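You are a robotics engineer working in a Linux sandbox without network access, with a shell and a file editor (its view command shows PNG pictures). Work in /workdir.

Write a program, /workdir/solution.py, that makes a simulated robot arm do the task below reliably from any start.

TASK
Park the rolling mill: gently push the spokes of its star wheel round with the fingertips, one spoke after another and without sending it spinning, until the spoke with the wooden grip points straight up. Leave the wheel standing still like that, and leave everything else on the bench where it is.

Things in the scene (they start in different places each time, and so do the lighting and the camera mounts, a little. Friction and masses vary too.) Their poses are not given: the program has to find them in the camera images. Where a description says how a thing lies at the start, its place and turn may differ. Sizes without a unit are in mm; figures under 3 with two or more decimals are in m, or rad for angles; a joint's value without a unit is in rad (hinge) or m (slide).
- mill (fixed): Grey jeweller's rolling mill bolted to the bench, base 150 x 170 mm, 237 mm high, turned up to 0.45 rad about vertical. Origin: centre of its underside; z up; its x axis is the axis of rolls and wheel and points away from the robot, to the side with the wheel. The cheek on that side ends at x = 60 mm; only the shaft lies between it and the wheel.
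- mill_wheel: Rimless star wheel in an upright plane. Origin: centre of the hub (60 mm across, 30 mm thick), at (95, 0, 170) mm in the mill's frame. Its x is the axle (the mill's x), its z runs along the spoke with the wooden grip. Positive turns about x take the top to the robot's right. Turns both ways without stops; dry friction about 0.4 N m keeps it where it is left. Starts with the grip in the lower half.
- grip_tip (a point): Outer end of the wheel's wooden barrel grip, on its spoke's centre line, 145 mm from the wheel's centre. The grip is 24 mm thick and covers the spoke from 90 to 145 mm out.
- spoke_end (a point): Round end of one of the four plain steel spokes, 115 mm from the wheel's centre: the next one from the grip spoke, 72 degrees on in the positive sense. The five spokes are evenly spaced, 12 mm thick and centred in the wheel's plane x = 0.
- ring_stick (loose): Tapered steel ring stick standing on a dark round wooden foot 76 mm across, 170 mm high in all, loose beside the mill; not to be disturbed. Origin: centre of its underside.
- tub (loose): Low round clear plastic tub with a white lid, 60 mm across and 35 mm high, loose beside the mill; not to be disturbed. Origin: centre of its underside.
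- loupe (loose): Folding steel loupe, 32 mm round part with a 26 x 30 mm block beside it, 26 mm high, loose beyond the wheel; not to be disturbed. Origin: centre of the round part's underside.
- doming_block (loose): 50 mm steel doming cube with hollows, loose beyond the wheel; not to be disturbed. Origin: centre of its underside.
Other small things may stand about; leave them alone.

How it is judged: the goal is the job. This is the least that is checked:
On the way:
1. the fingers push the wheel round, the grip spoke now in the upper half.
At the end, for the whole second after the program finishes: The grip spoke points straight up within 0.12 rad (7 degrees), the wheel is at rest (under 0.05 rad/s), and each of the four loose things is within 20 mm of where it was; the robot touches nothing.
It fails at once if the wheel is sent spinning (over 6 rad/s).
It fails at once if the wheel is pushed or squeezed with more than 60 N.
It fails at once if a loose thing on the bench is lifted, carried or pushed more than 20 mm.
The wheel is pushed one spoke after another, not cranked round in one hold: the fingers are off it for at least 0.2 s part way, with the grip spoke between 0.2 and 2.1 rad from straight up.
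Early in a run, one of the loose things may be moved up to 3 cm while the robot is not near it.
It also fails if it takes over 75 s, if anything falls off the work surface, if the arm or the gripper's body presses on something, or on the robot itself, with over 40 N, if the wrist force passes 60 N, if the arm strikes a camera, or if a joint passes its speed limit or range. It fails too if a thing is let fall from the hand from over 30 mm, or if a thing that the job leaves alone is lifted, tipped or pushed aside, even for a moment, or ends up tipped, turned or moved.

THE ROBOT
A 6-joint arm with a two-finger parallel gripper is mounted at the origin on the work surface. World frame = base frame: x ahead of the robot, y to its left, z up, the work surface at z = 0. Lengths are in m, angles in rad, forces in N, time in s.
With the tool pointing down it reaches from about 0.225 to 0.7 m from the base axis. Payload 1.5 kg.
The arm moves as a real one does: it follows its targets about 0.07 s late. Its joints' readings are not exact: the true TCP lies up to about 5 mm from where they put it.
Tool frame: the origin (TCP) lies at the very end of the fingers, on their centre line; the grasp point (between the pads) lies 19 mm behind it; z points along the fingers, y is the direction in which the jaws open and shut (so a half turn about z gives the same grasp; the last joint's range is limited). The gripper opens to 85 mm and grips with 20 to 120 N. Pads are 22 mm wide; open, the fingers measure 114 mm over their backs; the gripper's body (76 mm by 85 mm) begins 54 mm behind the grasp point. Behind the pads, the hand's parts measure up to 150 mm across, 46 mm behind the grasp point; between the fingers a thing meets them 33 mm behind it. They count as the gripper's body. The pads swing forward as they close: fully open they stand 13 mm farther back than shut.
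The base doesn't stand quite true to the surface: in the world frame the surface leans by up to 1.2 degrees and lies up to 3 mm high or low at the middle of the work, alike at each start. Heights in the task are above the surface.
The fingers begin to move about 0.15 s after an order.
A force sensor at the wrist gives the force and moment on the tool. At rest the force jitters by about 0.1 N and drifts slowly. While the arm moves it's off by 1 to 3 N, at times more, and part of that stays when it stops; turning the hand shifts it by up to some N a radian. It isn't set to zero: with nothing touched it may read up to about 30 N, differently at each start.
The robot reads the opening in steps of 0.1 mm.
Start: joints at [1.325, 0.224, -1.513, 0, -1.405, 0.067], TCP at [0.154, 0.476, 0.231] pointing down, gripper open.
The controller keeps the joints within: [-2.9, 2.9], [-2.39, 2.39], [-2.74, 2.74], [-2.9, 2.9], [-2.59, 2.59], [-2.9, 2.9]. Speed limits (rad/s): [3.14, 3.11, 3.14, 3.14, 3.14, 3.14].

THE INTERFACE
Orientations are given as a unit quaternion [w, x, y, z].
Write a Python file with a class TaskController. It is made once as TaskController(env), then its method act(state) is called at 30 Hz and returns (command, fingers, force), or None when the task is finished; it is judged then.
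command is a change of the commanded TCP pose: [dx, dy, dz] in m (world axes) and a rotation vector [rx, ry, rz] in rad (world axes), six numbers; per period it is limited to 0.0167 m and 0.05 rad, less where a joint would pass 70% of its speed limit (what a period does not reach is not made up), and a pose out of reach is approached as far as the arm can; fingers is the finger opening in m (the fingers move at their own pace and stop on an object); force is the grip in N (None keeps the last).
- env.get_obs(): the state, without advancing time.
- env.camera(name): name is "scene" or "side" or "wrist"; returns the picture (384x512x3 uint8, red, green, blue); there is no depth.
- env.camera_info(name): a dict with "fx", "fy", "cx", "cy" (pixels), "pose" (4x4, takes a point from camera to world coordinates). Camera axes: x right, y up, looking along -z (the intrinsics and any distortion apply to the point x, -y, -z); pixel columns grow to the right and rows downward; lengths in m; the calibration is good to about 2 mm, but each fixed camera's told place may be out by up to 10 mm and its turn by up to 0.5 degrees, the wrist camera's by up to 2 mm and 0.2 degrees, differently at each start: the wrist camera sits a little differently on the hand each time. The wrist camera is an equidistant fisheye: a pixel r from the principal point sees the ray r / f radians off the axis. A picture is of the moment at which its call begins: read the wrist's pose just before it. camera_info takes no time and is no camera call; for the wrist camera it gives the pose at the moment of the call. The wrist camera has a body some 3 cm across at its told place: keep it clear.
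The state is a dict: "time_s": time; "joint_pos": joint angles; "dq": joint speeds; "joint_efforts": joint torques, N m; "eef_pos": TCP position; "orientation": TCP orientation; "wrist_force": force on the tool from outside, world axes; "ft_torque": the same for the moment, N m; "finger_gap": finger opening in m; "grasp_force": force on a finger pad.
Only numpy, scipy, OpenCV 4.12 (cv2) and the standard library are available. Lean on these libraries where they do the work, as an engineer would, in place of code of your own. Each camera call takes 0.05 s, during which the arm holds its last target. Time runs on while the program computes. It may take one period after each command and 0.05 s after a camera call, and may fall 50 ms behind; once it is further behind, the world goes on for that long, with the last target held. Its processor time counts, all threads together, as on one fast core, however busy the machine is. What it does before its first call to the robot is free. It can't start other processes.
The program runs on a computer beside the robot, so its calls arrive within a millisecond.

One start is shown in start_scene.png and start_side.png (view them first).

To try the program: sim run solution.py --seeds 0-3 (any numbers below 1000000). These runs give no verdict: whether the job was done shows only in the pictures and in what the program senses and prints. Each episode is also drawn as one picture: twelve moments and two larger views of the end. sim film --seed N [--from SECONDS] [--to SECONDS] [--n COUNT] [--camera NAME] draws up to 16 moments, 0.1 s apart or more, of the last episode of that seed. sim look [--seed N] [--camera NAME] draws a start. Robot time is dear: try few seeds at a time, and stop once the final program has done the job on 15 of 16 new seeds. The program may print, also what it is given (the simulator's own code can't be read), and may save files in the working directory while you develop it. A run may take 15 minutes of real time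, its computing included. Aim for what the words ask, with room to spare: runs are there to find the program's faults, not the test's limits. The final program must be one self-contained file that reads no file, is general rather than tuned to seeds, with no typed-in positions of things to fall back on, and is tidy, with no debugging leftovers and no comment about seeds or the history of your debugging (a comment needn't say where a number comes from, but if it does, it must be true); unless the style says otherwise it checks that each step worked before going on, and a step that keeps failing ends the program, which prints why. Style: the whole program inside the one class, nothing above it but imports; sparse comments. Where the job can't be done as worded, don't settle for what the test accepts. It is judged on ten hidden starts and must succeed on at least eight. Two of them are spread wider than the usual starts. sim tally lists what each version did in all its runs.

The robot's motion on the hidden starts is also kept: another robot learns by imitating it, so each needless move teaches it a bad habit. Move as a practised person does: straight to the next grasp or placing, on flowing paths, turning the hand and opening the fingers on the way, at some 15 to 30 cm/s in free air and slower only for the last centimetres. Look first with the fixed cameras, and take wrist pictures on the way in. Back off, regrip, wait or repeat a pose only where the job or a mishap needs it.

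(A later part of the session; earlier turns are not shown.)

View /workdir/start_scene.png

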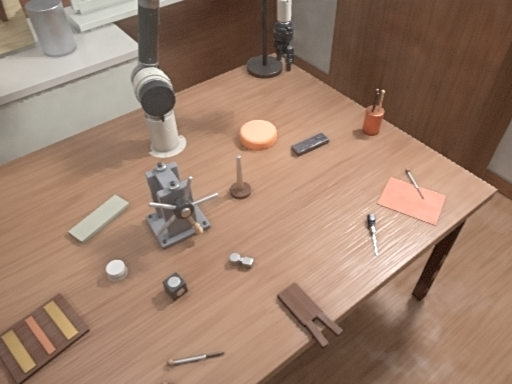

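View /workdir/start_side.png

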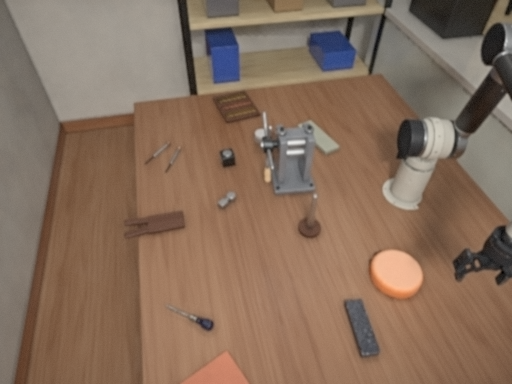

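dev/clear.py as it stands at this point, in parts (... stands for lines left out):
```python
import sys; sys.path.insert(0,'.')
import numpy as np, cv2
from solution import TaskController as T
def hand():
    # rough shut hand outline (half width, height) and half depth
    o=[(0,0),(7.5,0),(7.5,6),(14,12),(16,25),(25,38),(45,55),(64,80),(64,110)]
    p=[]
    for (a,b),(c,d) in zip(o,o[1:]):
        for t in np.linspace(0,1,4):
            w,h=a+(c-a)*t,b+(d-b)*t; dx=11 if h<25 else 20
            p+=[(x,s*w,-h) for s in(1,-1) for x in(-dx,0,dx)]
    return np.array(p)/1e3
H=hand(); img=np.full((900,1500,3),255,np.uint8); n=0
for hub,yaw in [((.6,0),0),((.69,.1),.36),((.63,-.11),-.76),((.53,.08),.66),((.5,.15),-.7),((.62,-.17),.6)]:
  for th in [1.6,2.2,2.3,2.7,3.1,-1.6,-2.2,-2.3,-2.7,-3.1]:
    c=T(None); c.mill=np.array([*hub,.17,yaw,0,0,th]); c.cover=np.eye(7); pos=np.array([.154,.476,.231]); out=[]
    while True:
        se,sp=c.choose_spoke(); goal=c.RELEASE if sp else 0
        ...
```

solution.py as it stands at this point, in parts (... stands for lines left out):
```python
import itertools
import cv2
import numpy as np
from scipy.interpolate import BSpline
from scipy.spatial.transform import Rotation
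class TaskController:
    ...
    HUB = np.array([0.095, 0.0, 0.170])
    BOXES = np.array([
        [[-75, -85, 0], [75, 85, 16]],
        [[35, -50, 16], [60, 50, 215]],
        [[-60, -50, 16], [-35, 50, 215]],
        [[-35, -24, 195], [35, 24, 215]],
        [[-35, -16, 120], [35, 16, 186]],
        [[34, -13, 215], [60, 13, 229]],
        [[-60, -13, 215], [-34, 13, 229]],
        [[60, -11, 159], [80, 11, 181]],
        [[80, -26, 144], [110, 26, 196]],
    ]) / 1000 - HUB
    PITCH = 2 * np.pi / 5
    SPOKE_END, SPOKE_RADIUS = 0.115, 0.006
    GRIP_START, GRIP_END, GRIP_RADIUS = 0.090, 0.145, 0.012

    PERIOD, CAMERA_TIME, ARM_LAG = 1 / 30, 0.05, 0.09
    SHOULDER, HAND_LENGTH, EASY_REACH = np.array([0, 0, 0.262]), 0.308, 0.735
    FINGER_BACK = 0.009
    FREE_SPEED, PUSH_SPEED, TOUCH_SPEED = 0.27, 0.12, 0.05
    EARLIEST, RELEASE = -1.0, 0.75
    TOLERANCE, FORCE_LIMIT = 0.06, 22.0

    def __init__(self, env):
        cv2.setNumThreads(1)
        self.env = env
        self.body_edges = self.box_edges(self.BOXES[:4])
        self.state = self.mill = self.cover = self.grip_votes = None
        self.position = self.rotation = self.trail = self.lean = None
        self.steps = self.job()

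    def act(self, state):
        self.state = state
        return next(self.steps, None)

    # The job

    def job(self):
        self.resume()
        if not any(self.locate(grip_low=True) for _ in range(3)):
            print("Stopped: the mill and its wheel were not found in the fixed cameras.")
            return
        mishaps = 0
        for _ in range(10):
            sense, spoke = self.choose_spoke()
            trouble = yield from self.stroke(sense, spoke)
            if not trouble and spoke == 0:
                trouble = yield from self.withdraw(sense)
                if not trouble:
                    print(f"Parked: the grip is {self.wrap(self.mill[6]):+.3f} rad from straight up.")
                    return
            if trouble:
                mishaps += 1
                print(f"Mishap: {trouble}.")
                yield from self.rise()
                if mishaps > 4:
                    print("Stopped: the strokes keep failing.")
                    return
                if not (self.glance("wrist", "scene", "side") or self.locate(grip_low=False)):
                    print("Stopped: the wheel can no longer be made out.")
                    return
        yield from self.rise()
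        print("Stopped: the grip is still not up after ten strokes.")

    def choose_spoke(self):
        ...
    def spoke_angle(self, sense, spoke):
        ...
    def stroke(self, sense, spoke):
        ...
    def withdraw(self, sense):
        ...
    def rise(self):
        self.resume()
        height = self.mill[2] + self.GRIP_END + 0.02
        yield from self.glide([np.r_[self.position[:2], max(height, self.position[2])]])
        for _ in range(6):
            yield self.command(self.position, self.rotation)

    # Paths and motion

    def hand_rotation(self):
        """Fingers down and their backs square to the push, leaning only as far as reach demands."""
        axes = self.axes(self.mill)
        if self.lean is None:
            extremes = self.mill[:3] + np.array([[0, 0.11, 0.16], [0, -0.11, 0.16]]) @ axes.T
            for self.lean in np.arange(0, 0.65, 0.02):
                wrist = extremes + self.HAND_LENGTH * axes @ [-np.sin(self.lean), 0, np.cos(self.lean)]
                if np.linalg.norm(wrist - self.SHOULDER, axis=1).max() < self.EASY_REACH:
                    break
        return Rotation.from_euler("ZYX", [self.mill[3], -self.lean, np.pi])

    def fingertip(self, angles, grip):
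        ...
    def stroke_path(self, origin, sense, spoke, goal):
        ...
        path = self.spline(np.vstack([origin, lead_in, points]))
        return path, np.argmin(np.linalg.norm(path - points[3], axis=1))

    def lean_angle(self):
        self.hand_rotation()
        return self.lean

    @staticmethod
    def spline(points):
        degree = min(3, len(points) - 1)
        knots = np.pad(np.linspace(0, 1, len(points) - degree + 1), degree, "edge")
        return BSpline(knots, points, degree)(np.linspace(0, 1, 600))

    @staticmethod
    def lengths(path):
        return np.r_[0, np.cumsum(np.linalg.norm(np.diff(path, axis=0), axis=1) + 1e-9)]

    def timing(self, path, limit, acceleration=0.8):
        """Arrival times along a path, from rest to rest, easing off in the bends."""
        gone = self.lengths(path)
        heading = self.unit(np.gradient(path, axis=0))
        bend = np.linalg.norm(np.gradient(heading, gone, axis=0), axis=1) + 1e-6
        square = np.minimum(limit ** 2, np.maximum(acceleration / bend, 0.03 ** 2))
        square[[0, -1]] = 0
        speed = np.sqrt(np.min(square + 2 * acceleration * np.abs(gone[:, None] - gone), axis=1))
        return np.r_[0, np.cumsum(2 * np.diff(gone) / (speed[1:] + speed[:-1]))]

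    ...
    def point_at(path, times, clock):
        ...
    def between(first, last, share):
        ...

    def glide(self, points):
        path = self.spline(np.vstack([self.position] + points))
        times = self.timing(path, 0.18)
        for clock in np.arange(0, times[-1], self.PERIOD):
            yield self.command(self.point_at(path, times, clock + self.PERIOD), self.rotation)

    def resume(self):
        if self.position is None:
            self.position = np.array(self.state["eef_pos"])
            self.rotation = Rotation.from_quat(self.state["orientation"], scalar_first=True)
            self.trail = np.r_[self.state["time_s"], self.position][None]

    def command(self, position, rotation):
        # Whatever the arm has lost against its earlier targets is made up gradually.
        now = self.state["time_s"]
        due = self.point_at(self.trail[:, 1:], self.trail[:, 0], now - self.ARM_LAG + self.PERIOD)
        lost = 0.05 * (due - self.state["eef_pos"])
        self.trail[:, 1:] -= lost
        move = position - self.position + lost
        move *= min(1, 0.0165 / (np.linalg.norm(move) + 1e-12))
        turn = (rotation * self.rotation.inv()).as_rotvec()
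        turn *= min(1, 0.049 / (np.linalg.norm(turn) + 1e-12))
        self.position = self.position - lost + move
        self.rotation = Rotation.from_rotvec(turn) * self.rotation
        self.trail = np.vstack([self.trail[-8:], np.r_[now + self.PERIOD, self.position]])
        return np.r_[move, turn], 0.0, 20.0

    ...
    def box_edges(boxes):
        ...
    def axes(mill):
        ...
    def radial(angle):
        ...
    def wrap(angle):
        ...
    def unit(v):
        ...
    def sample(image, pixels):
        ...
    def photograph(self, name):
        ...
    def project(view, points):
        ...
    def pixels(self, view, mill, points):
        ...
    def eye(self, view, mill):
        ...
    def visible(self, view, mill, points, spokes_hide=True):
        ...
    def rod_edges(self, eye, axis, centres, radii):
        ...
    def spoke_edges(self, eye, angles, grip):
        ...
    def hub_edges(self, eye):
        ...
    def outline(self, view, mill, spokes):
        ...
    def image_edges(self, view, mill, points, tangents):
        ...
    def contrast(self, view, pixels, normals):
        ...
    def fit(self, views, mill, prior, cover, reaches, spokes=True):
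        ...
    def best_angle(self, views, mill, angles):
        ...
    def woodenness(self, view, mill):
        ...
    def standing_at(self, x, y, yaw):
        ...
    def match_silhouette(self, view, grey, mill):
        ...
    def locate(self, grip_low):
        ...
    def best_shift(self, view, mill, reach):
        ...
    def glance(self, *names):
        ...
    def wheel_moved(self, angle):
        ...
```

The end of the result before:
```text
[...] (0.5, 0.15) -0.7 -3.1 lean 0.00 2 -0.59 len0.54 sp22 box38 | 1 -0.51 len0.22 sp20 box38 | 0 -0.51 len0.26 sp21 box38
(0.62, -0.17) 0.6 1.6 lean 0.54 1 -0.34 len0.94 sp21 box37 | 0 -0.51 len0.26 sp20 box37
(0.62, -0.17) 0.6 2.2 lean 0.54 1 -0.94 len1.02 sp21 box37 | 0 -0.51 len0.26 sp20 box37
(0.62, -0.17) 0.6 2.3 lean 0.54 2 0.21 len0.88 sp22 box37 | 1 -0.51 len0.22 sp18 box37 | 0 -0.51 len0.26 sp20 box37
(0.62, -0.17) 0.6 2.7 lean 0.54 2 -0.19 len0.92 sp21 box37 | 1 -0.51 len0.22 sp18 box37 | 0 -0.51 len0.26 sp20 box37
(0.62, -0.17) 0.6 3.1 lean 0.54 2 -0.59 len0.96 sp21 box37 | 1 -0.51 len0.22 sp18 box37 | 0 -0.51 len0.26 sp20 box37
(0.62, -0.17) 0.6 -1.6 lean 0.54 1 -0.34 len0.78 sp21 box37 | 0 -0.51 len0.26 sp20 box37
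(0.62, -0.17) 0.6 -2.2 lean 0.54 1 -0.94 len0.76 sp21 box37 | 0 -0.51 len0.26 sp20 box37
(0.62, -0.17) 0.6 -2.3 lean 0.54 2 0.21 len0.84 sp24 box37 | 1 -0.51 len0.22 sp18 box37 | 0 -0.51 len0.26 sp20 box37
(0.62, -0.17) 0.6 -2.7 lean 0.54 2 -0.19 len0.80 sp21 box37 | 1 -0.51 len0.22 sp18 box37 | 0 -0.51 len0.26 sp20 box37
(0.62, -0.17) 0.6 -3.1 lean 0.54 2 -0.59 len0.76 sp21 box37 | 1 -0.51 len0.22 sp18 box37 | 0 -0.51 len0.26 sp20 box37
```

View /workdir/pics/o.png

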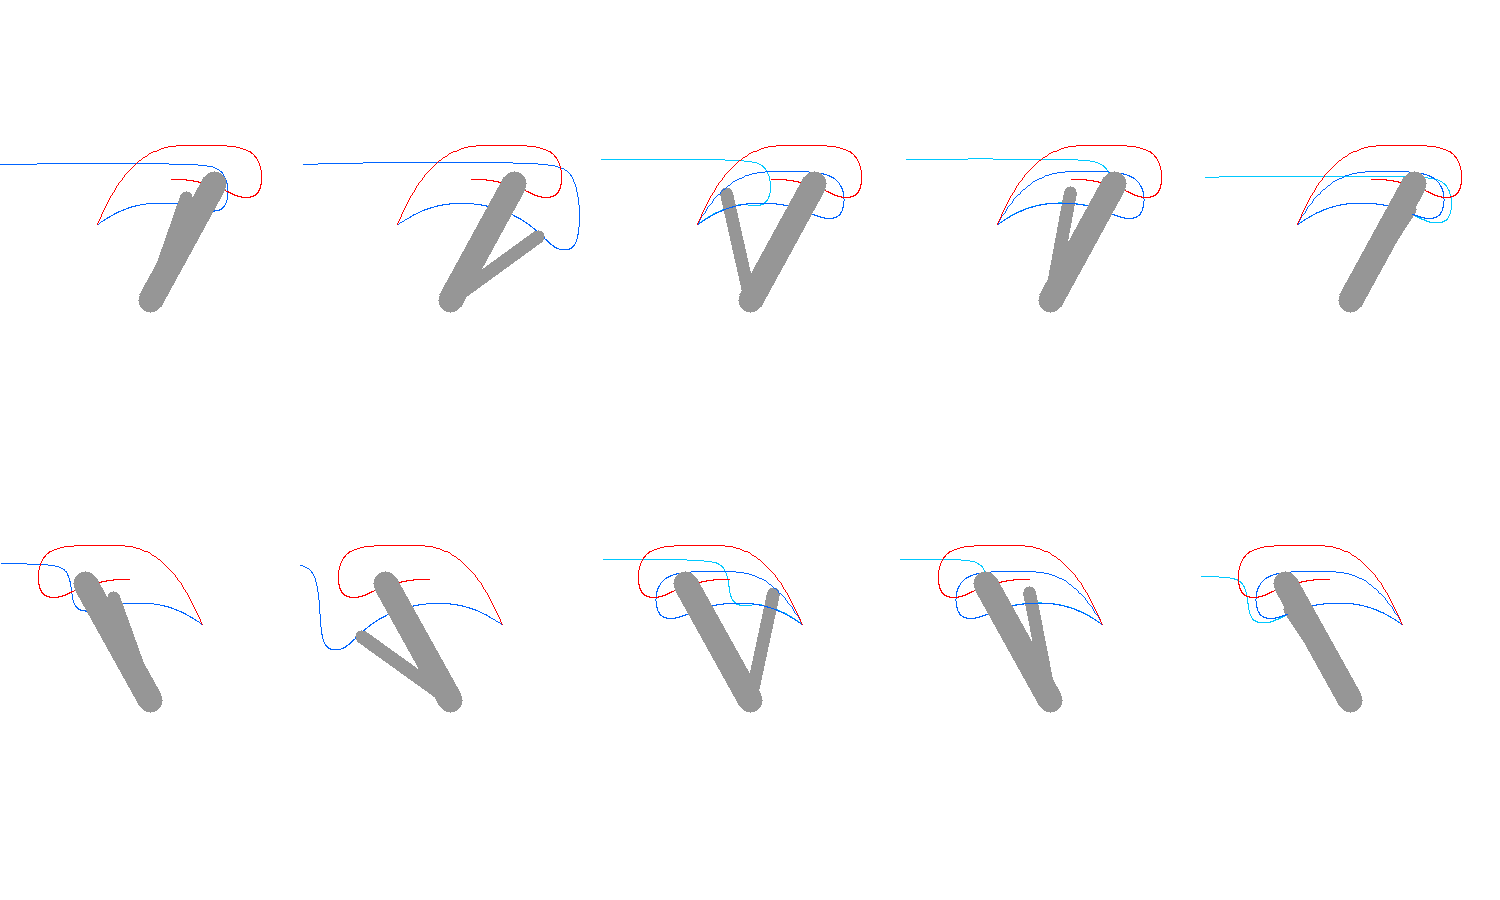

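```bash
cd /workdir; cat > dev/wrap.txt <<'E'

import pickle, time
Base = TaskController
class Spy:
    def __init__(s, env): s.env=env; s.shots=[]
    def camera_info(s,n): s.i=s.env.camera_info(n); return s.i
    def camera(s,n):
        im=s.env.camera(n); s.shots.append((n,s.i,im)); return im
class TaskController(Base):
    def __init__(s, env):
        s.spy=Spy(env); super().__init__(s.spy); s.log=[]; s.fits=[]
    def fit(s, views, mill, prior, *a, **k):
        r=super().fit(views,mill,prior,*a,**k)
        s.fits.append((s.state['time_s'],len(s.spy.shots),[v['shift'] for v in views],r[0].copy()))
        print('%.2f'%s.state['time_s'],len(views),'xyz',(r[0][:3]*1e3).round(1),'ang',r[0][3:].round(3),'pred %.3f q %.2f'%(prior[6],r[2]),'wood',sum(s.woodenness(v,r[0]) for v in views).round(1),views[0]['shift'].round(1))
        return r
    def act(s, st):
        t=time.process_time(); r=super().act(st)
        s.log.append((st,s.position.copy(),r,time.process_time()-t))
        if r is None:
            print('lean',s.lean,'cpu',np.sort([l[3] for l in s.log])[::-1][:9].round(3))
            pickle.dump((s.spy.shots,s.log,s.fits),open('/workdir/data/r_%d.pkl'%time.time_ns(),'wb'))
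        return r
E
cat > dev/go.sh <<'E'
cd /workdir; cat solution.py dev/wrap.txt ${EXTRA} > dev/logged.py
for s in "$@"; do sim run dev/logged.py --seeds $s; mv data/r_1*.pkl data/run_$s.pkl; done
E
bash dev/go.sh 1 14
```

```text
seed 1: ran (11.52 s)
  peaks (forces smoothed over 0.04 s; joint_speed as a share of its limit): {'wrist_N': 11.94, 'joint_speed': 0.24}
  printed:
    0.00 2 xyz [523.6  80.8 169.9] ang [ 0.666  0.005 -0.001  0.   ] pred 0.000 q 0.79 wood [-0.5 -0.7  1.8 -0.4 -0.6] [-0.2  0.6]
    0.00 2 xyz [528.9  80.8 169.7] ang [6.570e-01 1.000e-02 1.000e-03 2.541e+00] pred 2.543 q 0.84 wood [ 1.8 -0.4 -0.6 -0.6 -0.7] [-1.   0.3]
    1.47 1 xyz [521.5  72.7 165.5] ang [ 0.646  0.023 -0.     2.541] pred 2.541 q 0.86 wood [ 0.  -0.3 -0.4  0.   0. ] [-0.3  0.8]
    1.88 1 xyz [519.7  73.4 165.3] ang [ 0.647  0.021 -0.     2.54 ] pred 2.541 q 0.84 wood [ 0.  -0.1 -0.4 -0.2 -0.3] [-0.4  0.1]
    2.27 1 xyz [518.5  73.3 163.9] ang [0.647 0.019 0.003 2.535] pred 2.540 q 0.87 wood [ 0.8  0.  -0.3 -0.4 -0.3] [-0.5 -0.1]
    4.62 1 xyz [517.6  73.8 163.3] ang [0.646 0.018 0.005 1.767] pred 1.763 q 0.78 wood [ 1.  -0.1 -0.3 -0.4 -0.1] [-0.5 -0.1]
    7.50 1 xyz [517.6  74.  163.9] ang [0.64  0.017 0.007 0.509] pred 0.507 q 0.84 wood [ 0.8 -0.4  0.  -0.3 -0.4] [-0.5 -0.1]
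    10.12 2 xyz [516.8  75.3 164.2] ang [ 0.65   0.016  0.007 -0.05 ] pred -0.000 q 0.86 wood [ 1.9 -0.7 -0.7 -0.  -0.5] [-0.4 -0. ]
    Parked: the grip is -0.050 rad from straight up.
    lean 0.0 cpu [0.153 0.063 0.034 0.033 0.032 0.028 0.026 0.004 0.004]
seed 1 drawn, picture: /workdir/pics/film_29_1.png
1 run
seed 14: ran (12.03 s)
  peaks (forces smoothed over 0.04 s; joint_speed as a share of its limit): {'wrist_N': 24.73, 'joint_speed': 0.24}
  printed:
    0.00 2 xyz [686.   99.8 169.6] ang [0.37  0.005 0.003 0.   ] pred 0.000 q 0.72 wood [ 0.  -0.4 -0.4 -0.1 -0.4] [ 0.6 -2.8]
    0.00 2 xyz [687.4 101.3 169.2] ang [3.600e-01 1.100e-02 1.000e-03 4.233e+00] pred 4.220 q 0.90 wood [ 0.8 -0.7 -0.8 -0.8  0. ] [-0.  -2.7]
    1.40 1 xyz [687.2  92.  164.2] ang [ 3.570e-01  2.300e-02 -1.000e-03  4.223e+00] pred 4.233 q 0.81 wood [ 1.   0.   0.   0.  -0.1] [-0.2  0.8]
    1.82 1 xyz [685.2  91.  161.6] ang [ 3.530e-01  2.200e-02 -2.000e-03  4.232e+00] pred 4.223 q 0.86 wood [ 1.  -0.4  0.   0.  -0.2] [-0.3  0.6]
    2.20 1 xyz [683.5  91.  161.8] ang [0.354 0.02  0.    4.244] pred 4.232 q 0.83 wood [ 1.  -0.4 -0.1  0.   0. ] [-0.4  0.2]
    Mishap: the fingers met too much resistance.
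    4.45 3 xyz [682.9  92.8 160.8] ang [3.55e-01 2.10e-02 2.00e-03 4.27e+00] pred 4.244 q 0.92 wood [ 1.1 -0.6 -1.  -0.8 -0. ] [-0.7  0.3]
    5.00 1 xyz [682.5  92.7 160.4] ang [3.570e-01 2.200e-02 2.000e-03 4.271e+00] pred 4.270 q 0.85 wood [ 0.  -0.2 -0.3  0.   0. ] [-0.2  0.2]
    8.02 1 xyz [682.1  92.7 159.7] ang [3.57e-01 2.20e-02 2.00e-03 5.78e+00] pred 5.777 q 0.79 wood [ 0.1 -0.3  0.   0.  -0.4] [-0.1  0.1]
    10.63 2 xyz [682.6  92.6 158.5] ang [3.540e-01 2.200e-02 4.000e-03 6.315e+00] pred 6.283 q 0.79 wood [ 1.8 -0.7 -0.4  0.  -0.4] [0.1 0.6]
    Parked: the grip is +0.032 rad from straight up.
    lean 0.34 cpu [0.201 0.102 0.06  0.049 0.037 0.036 0.033 0.026 0.005]
seed 14 drawn, picture: /workdir/pics/film_30_14.png
1 run
```

```bash
cd /workdir; cat > dev/ana.py <<'E'
import pickle,sys,cv2,numpy as np
sys.path[:0]=['.','dev']
from solution import TaskController as T
np.set_printoptions(precision=1,suppress=True,linewidth=200)
sh,log,fits=pickle.load(open(f'data/run_{sys.argv[1]}.pkl','rb'))
c=T(None); m=fits[-1][3]; A=c.axes(m)
t0,t1,k=float(sys.argv[2]),float(sys.argv[3]),int(sys.argv[4])
z=None
for i,(st,p,r,cpu) in enumerate(log):
    if t0<=st['time_s']<=t1 and i%k==0:
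        if z is None: z=st['wrist_force']
        v=np.linalg.norm(st['eef_pos']-log[i-1][0]['eef_pos'])/(st['time_s']-log[i-1][0]['time_s'])
        print('%.2f'%st['time_s'],(st['eef_pos']-m[:3])@A*1e3,'v%.2f'%v,'F',(st['wrist_force']-z)@A,st['grasp_force'],st['finger_gap'])
E
python3 dev/ana.py 14 2.6 3.7 1; echo; python3 dev/ana.py 1 2.6 10 3; sim film --seed 14 --from 2.8 --to 3.6 --n 8 --camera wrist
```

View /workdir/pics/film_30_14.png

```text
2.62 [  6.1 116.5 105.7] v0.19 F [0. 0. 0.] 0.0 0.0
2.65 [  6.5 115.9  98.4] v0.22 F [-0.8 -0.3 -1.1] 0.0 0.0
2.68 [  6.1 115.3  90.8] v0.23 F [-0.7 -0.2 -1.5] 0.0 0.0
2.72 [  5.3 114.8  83.5] v0.22 F [-1.3 -0.4 -2.4] 0.0 0.0
2.75 [  4.6 113.9  77.5] v0.18 F [-0.9 -0.6 -2.2] 0.0 0.0
2.78 [  4.  112.7  72.8] v0.15 F [-1.4 -0.2 -1.9] 0.0 0.0
2.82 [  3.8 111.   69.4] v0.11 F [-1.6  0.2 -2.2] 0.0 0.0
2.85 [  3.7 108.8  67.1] v0.09 F [-1.2  0.3 -2. ] 0.0 0.0
2.88 [  3.8 106.1  65.9] v0.09 F [-1.3  0.  -1.9] 0.0 0.0
2.92 [  3.8 103.2  65.3] v0.09 F [-0.7 -0.3 -1.4] 0.0 0.0
2.95 [  3.6 100.3  64.8] v0.09 F [-1.7 -0.2 -1.6] 0.0 0.0
2.98 [ 3.5 98.1 64.6] v0.06 F [-1.5  9.7  4. ] 6.370306760072708 -0.0
3.02 [ 3.5 98.1 64.5] v0.00 F [-1.1 13.1  9.3] 7.052638381719589 -0.0
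3.05 [ 3.6 98.1 64.6] v0.00 F [-3.1 15.9  8.4] 8.379464149475098 -0.0
3.08 [ 3.7 97.8 64.9] v0.01 F [-7.8 16.8  8.8] 8.665473461151123 -0.0
3.12 [ 3.8 97.2 65.4] v0.02 F [-9.3 19.  11. ] 9.941790103912354 -0.0
3.15 [ 3.8 96.5 66.2] v0.03 F [-9.1 19.8 12.3] 10.315171480178833 -0.0
3.18 [ 3.8 95.8 66.9] v0.03 F [-9.9 18.7 12.5] 9.928280711174011 -0.0
3.22 [ 3.8 95.7 67.2] v0.01 F [-8.8 16.3 10.2] 8.407085537910461 -0.0
3.25 [ 3.7 95.7 67.2] v0.00 F [-8.1 16.1 10.1] 8.48987102508545 -0.0
3.28 [ 3.8 96.1 67.1] v0.01 F [-5.5  8.1  7.2] 4.400135278701782 -0.0
3.32 [ 3.8 96.4 67. ] v0.01 F [-2.   0.6  0.2] 0.7728017494082451 -0.0
3.35 [ 4.  97.3 67.3] v0.03 F [-1.4 -1.7 -1.1] 0.0 -0.0
3.38 [ 4.  99.6 67.5] v0.07 F [-0.7 -0.4 -1.8] 0.0 -0.0
3.42 [  3.8 102.7  67.9] v0.09 F [-0.9 -0.2 -1.4] 0.0 0.0
3.45 [  3.5 105.8  68.6] v0.09 F [-1.2  0.  -1.3] 0.0 0.0
3.48 [  3.4 108.2  69.5] v0.08 F [-0.9 -0.1 -1.3] 0.0 0.0
3.52 [  3.2 109.9  70.4] v0.06 F [-0.6  0.  -1.4] 0.0 0.0
3.55 [  2.9 110.7  71.2] v0.04 F [-0.9 -0.1 -1.4] 0.0 0.0
3.58 [  2.3 111.1  71.9] v0.03 F [-0.7 -0.2 -1.3] 0.0 0.0
3.62 [  1.2 111.3  72.3] v0.04 F [-1.1 -0.  -1.8] 0.0 0.0
3.65 [ -0.  111.5  73.5] v0.05 F [-1.6  0.  -3.2] 0.0 0.0
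3.68 [ -0.8 111.7  76.1] v0.08 F [-1.3 -0.2 -3.3] 0.0 0.0

2.65 [  0.3 -44.7 130.3] v0.12 F [0. 0. 0.] 0.0 0.0
2.75 [  3.3 -49.4 117.7] v0.16 F [ 0.1 -0.6  0.1] 0.0 0.0
2.85 [  0.9 -47.4  99.8] v0.18 F [-0.  -0.6 -2.1] 0.0 0.0
2.95 [ -0.4 -40.   90.8] v0.10 F [-0.7  0.2 -2.2] 0.0 0.0
3.05 [  0.7 -30.7  92.5] v0.09 F [-0.4  0.3 -1.6] 0.0 0.0
3.15 [  1.9 -24.   95.5] v0.07 F [ 0.2  0.4 -0.7] 0.0426485831849277 0.0
3.25 [  2.  -18.9  95.9] v0.05 F [ 0.2 -3.9 -2.3] 2.0523351430892944 -0.0
3.35 [  1.9 -13.4  96. ] v0.06 F [ 0.  -4.3 -3.1] 2.1002179384231567 -0.0
3.45 [ 1.9 -5.8 95.6] v0.08 F [ 1.4 -4.6 -3.1] 2.214992791414261 -0.0
3.55 [ 1.8  4.9 94.4] v0.12 F [ 1.6 -4.9 -3.6] 2.3479780554771423 -0.0
3.65 [ 1.7 16.7 91.8] v0.12 F [ 1.5 -5.6 -4.4] 2.296968027949333 -0.0
3.75 [ 1.5 28.  87.9] v0.12 F [ 2.  -6.3 -3.2] 2.324134111404419 -0.0
3.85 [ 1.5 38.6 82.6] v0.12 F [ 1.6 -6.2 -2.8] 2.333378449548036 -0.0
3.95 [ 1.3 47.6 76.8] v0.09 F [ 1.4 -5.2 -2.5] 2.2791389375925064 -0.0
4.05 [ 1.1 51.1 74.5] v0.02 F [ 2.1 -4.7 -2. ] 1.9792956858873367 -0.0
4.15 [ 1.2 51.1 74.6] v0.00 F [ 1.  -4.2 -2.5] 1.4575423300266266 -0.0
4.25 [-0.3 48.5 82.7] v0.14 F [-0.7  0.7 -2.7] 0.0 -0.0
4.35 [  0.7  37.5 100.8] v0.23 F [ 0.2  0.8 -0.7] 0.0 0.0
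4.45 [  1.3  19.3 118.7] v0.26 F [-0.4  0.8  0.2] 0.0 0.0
4.55 [  1.7  -2.6 128.8] v0.24 F [0.8 0.4 0.2] 0.0 0.0
4.70 [  1.8 -42.7 130.6] v0.28 F [ 0.2 -0.9 -1.8] 0.0 0.0
4.80 [  1.1 -67.3 128.5] v0.27 F [-0.2 -0.4 -0.3] 0.0 0.0
4.90 [  0.2 -86.  122.5] v0.16 F [ 0.2 -0.5 -0.6] 0.0 0.0
5.00 [ -0.1 -95.3 113.1] v0.13 F [-0.6 -0.2  0.1] 0.0 0.0
5.10 [  1.  -98.8  98.9] v0.17 F [ 0.6  0.4 -1.1] 0.0 0.0
5.20 [ -1.9 -95.7  81.9] v0.16 F [-0.3 -0.1 -2.3] 0.0 0.0
5.30 [ -2.7 -87.4  76.1] v0.09 F [-0.5  0.2 -1.8] 0.0 0.0
5.40 [ -1.5 -79.1  79.1] v0.08 F [-0.4  0.4 -1.3] 0.0 0.0
5.50 [ -0.4 -73.5  82.1] v0.06 F [-0.8 -5.1 -4.5] 2.251047268509865 -0.0
5.60 [ -0.3 -69.3  84.1] v0.05 F [-2.8 -5.9  2.2] 3.3228662610054016 -0.0
5.70 [ -0.1 -64.6  86.4] v0.06 F [-6.7 -7.2  4.1] 3.757336288690567 -0.0
5.80 [  0.3 -57.7  89.3] v0.09 F [-6.4 -7.4  4.3] 3.690428137779236 -0.0
5.90 [  0.6 -46.5  92.9] v0.13 F [-5.3 -6.   5.3] 3.446630537509918 -0.0
6.00 [  0.9 -33.6  95.5] v0.13 F [-4.  -5.6  5.5] 2.9687945544719696 -0.0
6.10 [  0.7 -20.4  96.8] v0.13 F [ 1.4 -4.3  4.7] 2.573918402194977 -0.0
6.20 [ 0.7 -7.4 96.6] v0.13 F [ 3.  -3.4  2.9] 2.4289769679307938 -0.0
6.30 [ 0.5  5.  94.9] v0.12 F [ 2.9 -4.4  0.2] 2.460748851299286 -0.0
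6.40 [ 0.5 16.8 91.9] v0.12 F [ 3.5 -4.2 -0.2] 2.3760227859020233 -0.0
6.50 [ 0.5 28.  87.5] v0.12 F [ 3.1 -5.5 -1.3] 2.3802414536476135 -0.0
6.60 [ 0.5 38.7 82. ] v0.12 F [ 3.2 -5.7 -1.9] 2.3526919959113 -0.0
6.70 [ 0.1 48.1 76.1] v0.10 F [ 1.9 -5.8 -1.4] 2.2916937433183193 -0.0
6.80 [-0.2 52.  73.5] v0.02 F [ 2.4 -4.8 -2.1] 1.971750631928444 -0.0
6.90 [-0.1 52.1 73.8] v0.01 F [ 0.7 -3.2 -2.3] 1.143963374197483 -0.0
7.00 [-1.6 51.1 82. ] v0.13 F [-0.5  1.1 -2.5] 0.0 -0.0
7.10 [ -0.7  42.6 101.5] v0.24 F [-0.2  1.5 -1.2] 0.0 0.0
7.20 [ -0.4  28.3 124.1] v0.28 F [-0.5  1.6 -1.3] 0.0 0.0
7.30 [  0.1   8.7 143.5] v0.27 F [-0.7 -0.1 -0.8] 0.0 0.0
7.40 [  0.2 -13.1 153.6] v0.24 F [-0.5  0.5 -0.5] 0.0 0.0
7.50 [  0.  -38.7 156.3] v0.27 F [-0.3  1.7 -0.4] 0.0 0.0
7.65 [ -0.2 -77.6 154.3] v0.26 F [-1.1  0.3 -0.7] 0.0 0.0
7.75 [ -0.  -99.9 150. ] v0.19 F [-0.6 -1.5  0.2] 0.0 0.0
7.85 [  -1.6 -110.1  140.6] v0.13 F [-0.6  0.7 -0.4] 0.0 0.0
7.95 [   0.  -115.8  126.9] v0.17 F [ 0.6 -0.7  0.1] 0.0 0.0
8.05 [  -2.  -114.2  106.9] v0.20 F [-0.3  0.6 -3. ] 0.0 0.0
8.15 [  -3.6 -107.6   97.6] v0.09 F [-0.3 -0.3 -2. ] 0.0 0.0
8.25 [ -2.7 -99.   99.2] v0.09 F [-0.5  1.  -1.3] 0.0 0.0
8.35 [ -1.4 -92.4 102.6] v0.07 F [-0.4  0.6 -1. ] 0.0 0.0
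8.45 [ -1.  -87.8 104.4] v0.05 F [-2.2 -5.6  2.3] 2.976577968802303 -0.0
8.55 [ -0.7 -83.6 106.8] v0.05 F [-4.9 -4.7  2.1] 2.6757745002396405 -0.0
8.65 [  0.  -77.6 109.5] v0.08 F [-5. -5.  2.] 2.6718982367310673 -0.0
8.75 [  0.4 -68.1 113.4] v0.12 F [-4.6 -6.2  4.9] 3.2004369557034806 -0.0
8.85 [  0.7 -55.9 117.4] v0.13 F [-3.5 -5.4  4.6] 2.7860353980213404 -0.0
8.95 [  1.  -43.9 119.9] v0.11 F [-1.3 -3.6  4. ] 2.3747600242495537 -0.0
9.05 [  0.8 -35.  120.9] v0.08 F [ 1.2 -3.5  3.2] 2.011781958863139 -0.0
9.15 [  0.3 -29.1 120.6] v0.05 F [ 1.3 -3.1  2.9] 1.8006375432014465 -0.0
9.25 [ -0.2 -25.1 119.7] v0.04 F [ 1.5 -2.8  2.3] 1.6968467412516475 -0.0
9.35 [ -0.4 -22.7 119.5] v0.02 F [ 1.1 -2.7  2.4] 1.6474770242348313 -0.0
9.45 [ -0.4 -21.9 119.6] v0.00 F [ 0.8 -2.4  1.5] 1.3752089557237923 -0.0
9.55 [ -1.6 -22.7 119.8] v0.04 F [ 0.2  1.8 -1.4] 0.0 -0.0
9.65 [ -2.2 -33.6 123.9] v0.16 F [-0.2  0.3 -1.8] 0.0 0.0
9.75 [ -1.9 -48.5 134.8] v0.19 F [-0.1  0.  -1. ] 0.0 0.0
9.85 [ -1.6 -59.2 150. ] v0.18 F [-0.3 -0.3 -0.5] 0.0 0.0
9.95 [ -1.2 -64.7 162. ] v0.10 F [-0.2  0.  -0.7] 0.0 0.0
picture: /workdir/pics/part_0_14.png
```

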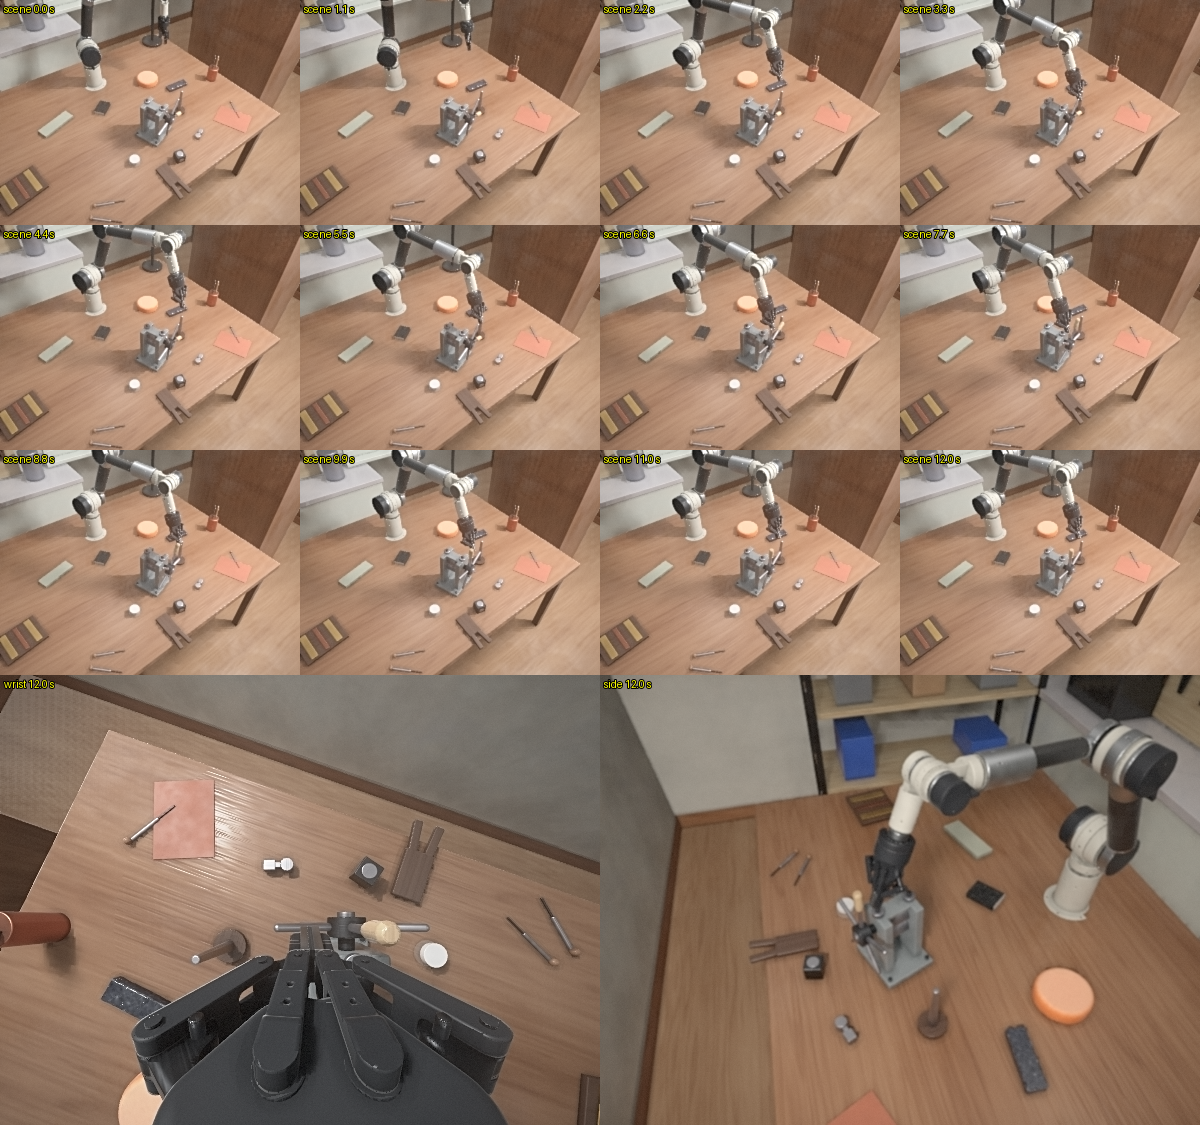

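```bash
cd /workdir; python3 - <<'E'
import pickle,cv2,numpy as np
from scipy.spatial.transform import Rotation as R
d=pickle.load(open('data/s_01.pkl','rb'))
sh=[s for s in pickle.load(open('data/f_1799213739035606826.pkl','rb'))[0] if s[0]=='wrist'][-1]
import sys; sys.path.insert(0,'.')
from solution import TaskController as T
o=[]
for info,im,st,y0 in ((sh[1],sh[2],sh[3],0),(d['wrist_info'],d['wrist'],d['st'],.05)):
  Rt=R.from_quat(st['orientation'],scalar_first=True).as_matrix()
  v=dict(info,wrist=True,shift=np.zeros(2))
  Z,Y=np.mgrid[.01:-.09:-.000125,-.05:.05:.000125]
  P=np.stack([0*Y+.011,Y+y0,Z],-1)@Rt.T+st['eef_pos']
  r=T.sample(im,T.project(v,P))[...,::-1]; r=(255*(r/255.)**.6).astype(np.uint8).copy()
  for k in range(0,800,80): cv2.line(r,(k,0),(k,800),(0,255,255) if k==400 else (200,200,0)); cv2.line(r,(0,k),(800,k),(0,255,255) if k==80 else (200,200,0))
  o.append(r)
cv2.imwrite('pics/o.png',np.hstack(o))
E
```

View /workdir/pics/o.png

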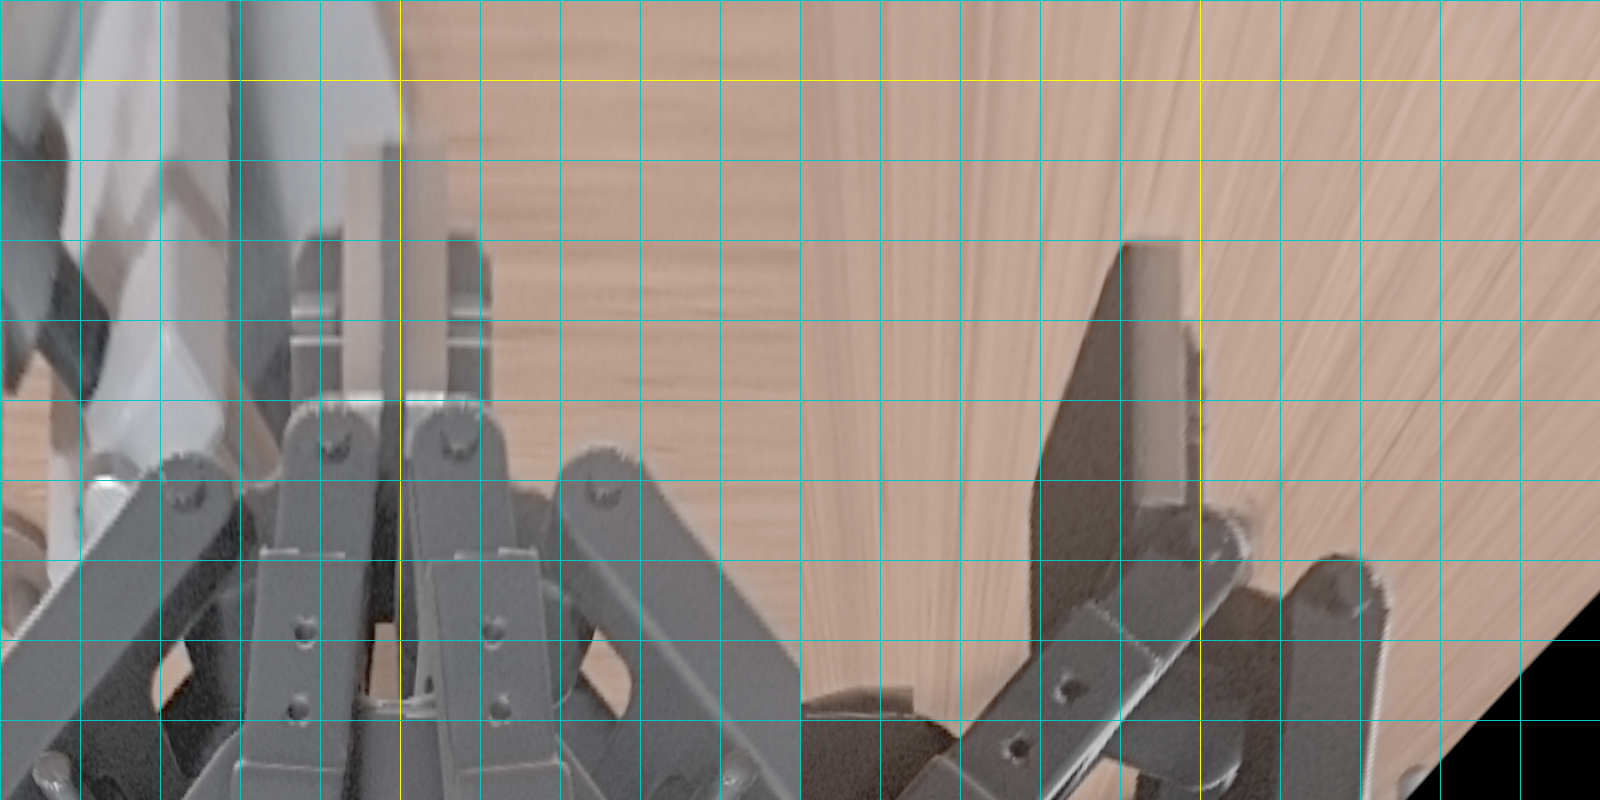

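```bash
cd /workdir; cat > dev/lag.py <<'E'
import pickle,sys,numpy as np
for s in sys.argv[1:]:
    sh,log,fits=pickle.load(open(f'data/run_{s}.pkl','rb')); log=log[:-1]
    t=np.array([l[0]['time_s'] for l in log]); p=np.array([l[0]['eef_pos'] for l in log])
    cmd=p[0]+np.cumsum([l[2][0][:3] for l in log],0); bel=np.array([l[1] for l in log])
    print('belief-cmd max',np.abs(bel-cmd).max(0).round(4), 'dt',np.unique(np.diff(t).round(3),return_counts=True))
    ti=np.r_[t[1:],t[-1]+1/30]-1/30
    for d in (.04,.05,.06,.07,.08,.09,.1):
        e=p-np.array([np.interp(t-d,ti,c) for c in cmd.T]).T
        print(d,(np.sqrt((e**2).mean(0))*1e3).round(2),(np.abs(e).max(0)*1e3).round(1))
E
python3 dev/lag.py 1 14
```

```text
belief-cmd max [0.0038 0.0036 0.0033] dt (array([0.033, 0.083, 0.133]), array([286,   5,   1]))
0.04 [6.59 7.7  4.74] [15.6 20.1 14.8]
0.05 [5.59 6.52 4.11] [12.5 16.3 13.1]
0.06 [4.6  5.35 3.52] [ 9.3 12.7 11.5]
0.07 [3.65 4.24 2.99] [ 7.8 11.2  9.8]
0.08 [2.78 3.22 2.57] [6.5 9.7 7.9]
0.09 [1.99 2.31 2.31] [5.3 8.2 6.1]
0.1 [1.45 1.72 2.25] [4.1 6.7 5. ]
belief-cmd max [0.0044 0.0029 0.0044] dt (array([0.033, 0.083, 0.133, 0.183]), array([296,   5,   1,   1]))
0.04 [6.7  6.27 6.23] [20.5 21.6 18.8]
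0.05 [5.64 5.37 5.43] [16.3 17.1 16.7]
0.06 [4.59 4.49 4.66] [12.7 12.7 14.5]
0.07 [3.58 3.67 3.91] [11.  10.1 12.4]
0.08 [2.66 2.91 3.23] [ 9.3  8.4 10.1]
0.09 [1.83 2.27 2.64] [7.6 7.6 8. ]
0.1 [1.3  1.87 2.23] [5.9 7.6 5.9]
```

```bash
cd /workdir; python3 - <<'E'
s=open('solution.py').read()
def rep(a,b):
    global s
    assert s.count(a)==1,a
    s=s.replace(a,b)
rep("1 / 30, 0.05, 0.09","1 / 30, 0.05, 0.107")
rep("    FINGER_BACK = 0.009\n","    FINGER_BACK, FINGER_CHAMFER = 0.014, 0.006\n")
rep("EARLIEST, RELEASE = -1.0, 0.75","EARLIEST, RELEASE = -0.85, 0.8")
i=s.index("    def hand_rotation"); j=s.index("    @staticmethod\n    def spline")
s=s[:i]+'''    def least_lean(self, sense):
        """How far the hand must lean outwards to keep the whole job within easy reach."""
        axes = self.axes(self.mill)
        extremes = self.mill[:3] + np.array([[0, 0.115 * sense, 0.16], [0, -0.06 * sense, 0.15]]) @ axes.T
        for lean in np.arange(0, 0.65, 0.02):
            wrists = extremes + self.HAND_LENGTH * axes @ [-np.sin(lean), 0, np.cos(lean)]
            if np.linalg.norm(wrists - self.SHOULDER, axis=1).max() < self.EASY_REACH:
                break
        return lean

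    def hand_rotation(self):
        return Rotation.from_euler("ZYX", [self.mill[3], -self.lean, np.pi])

    def fingertip(self, angles, grip):
        """Where the TCP is (ahead of and above the axle) when it touches a spoke at these angles."""
        end, radius = (self.GRIP_END, self.GRIP_RADIUS) if grip else (self.SPOKE_END, self.SPOKE_RADIUS)
        # A spoke leaning towards the finger meets its back, one leaning away meets its tip.
        # The finger starts deep and rises along the former, so that friction cannot wedge it.
        away = np.maximum(angles, 0)
        depth = 0.014 - 0.008 * np.minimum(angles, 0)
        ahead = (end - radius) * np.sin(angles) - depth * np.sin(away) - radius * np.cos(away)
        above = (end - radius) * np.cos(angles) - depth * np.cos(away) + radius * np.sin(away)
        return np.stack([ahead - self.FINGER_BACK, above - self.FINGER_CHAMFER], -1)

    def stroke_path(self, origin, sense, spoke, goal):
        """Over the spokes, down behind one and along its arc; also the index of first touch."""
        start = min(self.spoke_angle(sense, spoke), goal)
        arc = self.fingertip(np.r_[start - 0.13, np.linspace(start, goal, 9)], spoke == 0)
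        ends = np.r_[self.GRIP_END, [self.SPOKE_END] * 4]
        top = np.max(ends * np.cos(self.mill[6] + self.PITCH * np.arange(5))) + 0.026
        behind = arc[1, 0] - 0.025
        flat = np.vstack([[behind, top], [behind, arc[0, 1] + 0.002], arc])
        local = np.c_[np.full(len(flat), 0.014 * np.tan(self.lean)), -sense * flat[:, 0], flat[:, 1]]
        points = local @ self.axes(self.mill).T + self.mill[:3]
        across = (points[0] - origin) * [1, 1, 0]
        span = np.linalg.norm(across) + 1e-9
        lead_in = [points[0] - 0.8 * across, points[0] - min(0.4, 0.06 / span) * across]
        path = self.spline(np.vstack([origin, lead_in, points]))
        return path, np.argmin(np.linalg.norm(path - points[3], axis=1))

'''+s[j:]
rep('''    def resume(self):
        if self.position is None:
            self.position = np.array(self.state["eef_pos"])
            self.rotation = Rotation.from_quat(self.state["orientation"], scalar_first=True)
            self.trail = np.r_[self.state["time_s"], self.position][None]

''','')
rep('''    def job(self):
        self.resume()
''','''    def job(self):
        self.position = np.array(self.state["eef_pos"])
        self.rotation = Rotation.from_quat(self.state["orientation"], scalar_first=True)
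        self.trail = np.r_[self.state["time_s"], self.position][None]
''')
rep("        self.resume()\n","")
rep("self.trail = self.lean = None","self.trail = None\n        self.lean = 0.0")
rep('''            trouble = yield from self.stroke(sense, spoke)
''','''            if self.lean == 0 or mishaps:
                self.lean = max(self.lean, self.least_lean(sense))
            trouble = yield from self.stroke(sense, spoke)
''')
rep("now - self.ARM_LAG + self.PERIOD)","now - self.ARM_LAG)")
rep("np.r_[now + self.PERIOD, self.position]","np.r_[now, self.position]")
rep("lost = 0.05 *","lost = 0.03 *")
rep("acceleration=0.8","acceleration=0.7")
s=s.replace('''            if self.lean == 0 or mishaps:
                self.lean = max(self.lean, self.least_lean(sense))
''','''            self.lean = max(self.lean, self.least_lean(sense))
''')
open('solution.py','w').write(s)
s=open('dev/clear.py').read()
s=s.replace("goal=c.RELEASE","c.lean=c.least_lean(se); goal=c.RELEASE").replace("[(0,0),(7.5,0),(7.5,6),(14,12),(16,25),(25,38),(45,55),(64,80),(64,110)]","[(0,0),(7.5,0),(14,8),(14,40),(30,44),(50,66),(66,85),(66,110)]").replace("2.2,2.3","2.1,2.12").replace("2.2,-2.3","2.1,-2.12")
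open('dev/clear.py','w').write(s)
E
python3 dev/clear.py | sed -n '1,10p;21,30p'; bash dev/go.sh 14 0 6
```

```text
(0.6, 0) 0 1.6 lean 0.00 1 -0.34 len0.79 sp23 box31 | 0 -0.46 len0.28 sp16 box31
(0.6, 0) 0 2.1 lean 0.00 1 -0.84 len0.85 sp13 box31 | 0 -0.46 len0.28 sp16 box31
(0.6, 0) 0 2.12 lean 0.00 2 0.39 len0.72 sp28 box31 | 1 -0.46 len0.24 sp21 box31 | 0 -0.46 len0.28 sp16 box31
(0.6, 0) 0 2.7 lean 0.00 2 -0.19 len0.77 sp23 box31 | 1 -0.46 len0.24 sp21 box31 | 0 -0.46 len0.28 sp16 box31
(0.6, 0) 0 3.1 lean 0.00 2 -0.59 len0.81 sp18 box31 | 1 -0.46 len0.24 sp21 box31 | 0 -0.46 len0.28 sp16 box31
(0.6, 0) 0 -1.6 lean 0.00 1 -0.34 len0.67 sp23 box31 | 0 -0.46 len0.28 sp16 box31
(0.6, 0) 0 -2.1 lean 0.00 1 -0.84 len0.67 sp13 box31 | 0 -0.46 len0.28 sp16 box31
(0.6, 0) 0 -2.12 lean 0.00 2 0.39 len0.71 sp28 box31 | 1 -0.46 len0.24 sp21 box31 | 0 -0.46 len0.28 sp16 box31
(0.6, 0) 0 -2.7 lean 0.00 2 -0.19 len0.68 sp23 box31 | 1 -0.46 len0.24 sp21 box31 | 0 -0.46 len0.28 sp16 box31
(0.6, 0) 0 -3.1 lean 0.00 2 -0.59 len0.66 sp18 box31 | 1 -0.46 len0.24 sp21 box31 | 0 -0.46 len0.28 sp16 box31
(0.63, -0.11) -0.76 1.6 lean 0.16 1 -0.34 len0.84 sp23 box32 | 0 -0.46 len0.28 sp16 box32
(0.63, -0.11) -0.76 2.1 lean 0.16 1 -0.84 len0.89 sp13 box32 | 0 -0.46 len0.28 sp16 box32
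(0.63, -0.11) -0.76 2.12 lean 0.16 2 0.39 len0.82 sp28 box32 | 1 -0.46 len0.24 sp21 box32 | 0 -0.46 len0.28 sp16 box32
(0.63, -0.11) -0.76 2.7 lean 0.16 2 -0.19 len0.84 sp23 box32 | 1 -0.46 len0.24 sp21 box32 | 0 -0.46 len0.28 sp16 box32
(0.63, -0.11) -0.76 3.1 lean 0.16 2 -0.59 len0.85 sp18 box32 | 1 -0.46 len0.24 sp21 box32 | 0 -0.46 len0.28 sp16 box32
(0.63, -0.11) -0.76 -1.6 lean 0.32 1 -0.34 len0.83 sp23 box33 | 0 -0.46 len0.28 sp16 box33
(0.63, -0.11) -0.76 -2.1 lean 0.32 1 -0.84 len0.86 sp14 box33 | 0 -0.46 len0.28 sp16 box33
(0.63, -0.11) -0.76 -2.12 lean 0.32 2 0.39 len0.82 sp28 box33 | 1 -0.46 len0.24 sp20 box33 | 0 -0.46 len0.28 sp16 box33
(0.63, -0.11) -0.76 -2.7 lean 0.32 2 -0.19 len0.83 sp23 box33 | 1 -0.46 len0.24 sp20 box33 | 0 -0.46 len0.28 sp16 box33
(0.63, -0.11) -0.76 -3.1 lean 0.32 2 -0.59 len0.83 sp18 box33 | 1 -0.46 len0.24 sp20 box33 | 0 -0.46 len0.28 sp16 box33
seed 14: ran (9.8 s)
  peaks (forces smoothed over 0.04 s; joint_speed as a share of its limit): {'wrist_N': 7.25, 'joint_speed': 0.19}
  printed:
    0.00 2 xyz [686.   99.8 169.6] ang [0.37  0.005 0.003 0.   ] pred 0.000 q 0.72 wood [ 0.  -0.4 -0.4 -0.1 -0.4] [ 0.6 -2.8]
    0.00 2 xyz [687.4 101.3 169.2] ang [3.600e-01 1.100e-02 1.000e-03 4.233e+00] pred 4.220 q 0.90 wood [ 0.8 -0.7 -0.8 -0.8  0. ] [-0.  -2.7]
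    1.50 1 xyz [686.5  91.2 163.1] ang [ 3.540e-01  2.000e-02 -1.000e-03  4.227e+00] pred 4.233 q 0.83 wood [ 1.  0.  0.  0. -0.] [-0.2  0.8]
    1.88 1 xyz [684.7  90.9 161.9] ang [ 3.530e-01  2.100e-02 -1.000e-03  4.235e+00] pred 4.227 q 0.83 wood [ 1.  -0.4  0.   0.  -0.2] [-0.3  0.5]
    2.33 1 xyz [683.3  91.9 161.8] ang [3.550e-01 2.300e-02 1.000e-03 4.244e+00] pred 4.235 q 0.85 wood [ 1.  -0.4 -0.2  0.   0. ] [-0.8  0.5]
    5.72 1 xyz [681.8  92.1 160.1] ang [3.540e-01 2.300e-02 2.000e-03 5.838e+00] pred 5.827 q 0.83 wood [ 0.  -0.3 -0.4  0.  -0.4] [-0.4  0.4]
    8.40 2 xyz [681.8  93.2 158.7] ang [3.570e-01 2.200e-02 4.000e-03 6.255e+00] pred 6.283 q 0.75 wood [ 1.9 -0.7 -0.4  0.  -0.4] [-0.2  0.6]
    Parked: the grip is -0.028 rad from straight up.
    lean 0.26 cpu [0.165 0.059 0.035 0.031 0.03  0.025 0.005 0.004 0.002]
seed 14 drawn, picture: /workdir/pics/film_31_14.png
1 run
seed 0: ran (10.7 s)
  peaks (forces smoothed over 0.04 s; joint_speed as a share of its limit): {'wrist_N': 7.2, 'joint_speed': 0.24}
  printed:
    0.00 2 xyz [ 627.7 -115.7  169.7] ang [-0.773  0.005 -0.005  0.   ] pred 0.000 q 0.77 wood [-0.4  0.1 -0.4 -0.3 -0.2] [-1.2 -1.7]
    0.00 2 xyz [ 631.  -110.9  170.1] ang [-0.762  0.003 -0.005  2.076] pred 2.067 q 0.85 wood [ 0.4 -0.2 -0.7 -0.7 -0.7] [-2.7 -1.6]
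    2.33 1 xyz [ 631.8 -122.   165.3] ang [-0.76   0.006 -0.013  2.078] pred 2.076 q 0.50 wood [0.7 0.  0.  0.  0. ] [0.5 0.4]
    2.75 1 xyz [ 631.2 -122.6  165.5] ang [-0.765  0.009 -0.014  2.088] pred 2.078 q 0.89 wood [ 0.7  0.  -0.4 -0.4 -0.4] [0.2 0.3]
    3.17 1 xyz [ 631.2 -121.8  164. ] ang [-0.761  0.01  -0.016  2.084] pred 2.088 q 0.82 wood [ 0.7  0.   0.  -0.4 -0.2] [0.3 0.4]
    6.58 1 xyz [ 630.7 -121.7  162.6] ang [-0.761  0.014 -0.016  0.473] pred 0.457 q 0.84 wood [ 0.  -0.4  0.  -0.3 -0.4] [0.1 0.6]
    9.30 2 xyz [ 631.7 -119.5  163.3] ang [-0.76   0.013 -0.014  0.012] pred 0.000 q 0.76 wood [ 1.1 -0.7 -0.1 -0.4 -0.8] [-0.4  0.6]
    Parked: the grip is +0.012 rad from straight up.
    lean 0.18 cpu [0.15  0.064 0.028 0.027 0.026 0.023 0.004 0.002 0.002]
seed 0 drawn, picture: /workdir/pics/film_32_0.png
1 run
seed 6: ran (10.77 s)
  peaks (forces smoothed over 0.04 s; joint_speed as a share of its limit): {'wrist_N': 7.21, 'joint_speed': 0.26}
  printed:
    0.00 2 xyz [615.8 -92.3 169.8] ang [-0.261  0.006  0.001  0.   ] pred 0.000 q 0.79 wood [-0.8 -0.3 -0.4 -0.4 -0.4] [-1.3  0.6]
    0.00 2 xyz [616.7 -85.2 169.7] ang [-2.48e-01  2.00e-03 -0.00e+00  2.09e+00] pred 2.097 q 0.93 wood [ 0.5  0.  -0.7 -0.5 -0.7] [-2.8  1.3]
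    2.43 1 xyz [615.3 -97.1 166.3] ang [-0.25   0.014 -0.015  2.081] pred 2.090 q 0.82 wood [ 0.2  0.   0.   0.  -0.4] [0.6 0.8]
    2.82 1 xyz [614.5 -98.7 166.3] ang [-0.253  0.02  -0.012  2.083] pred 2.081 q 0.88 wood [ 0.9  0.  -0.2 -0.3 -0.2] [0.1 0.5]
    3.27 1 xyz [614.1 -98.7 167.7] ang [-0.245  0.021 -0.009  2.088] pred 2.083 q 0.85 wood [ 0.7  0.  -0.4 -0.4 -0.4] [-0.3  0.8]
    6.68 1 xyz [613.9 -98.1 167.3] ang [-0.243  0.021 -0.009  0.511] pred 0.457 q 0.83 wood [ 0.6 -0.4  0.  -0.4 -0.4] [-0.2  0.1]
    9.37 2 xyz [613.6 -97.2 166.6] ang [-0.242  0.014 -0.006  0.008] pred -0.000 q 0.91 wood [ 1.  -0.7 -0.3  0.  -0.5] [-0.4 -0.3]
    Parked: the grip is +0.008 rad from straight up.
    lean 0.02 cpu [0.162 0.064 0.03  0.029 0.028 0.027 0.003 0.003 0.002]
seed 6 drawn, picture: /workdir/pics/film_33_6.png
1 run
```

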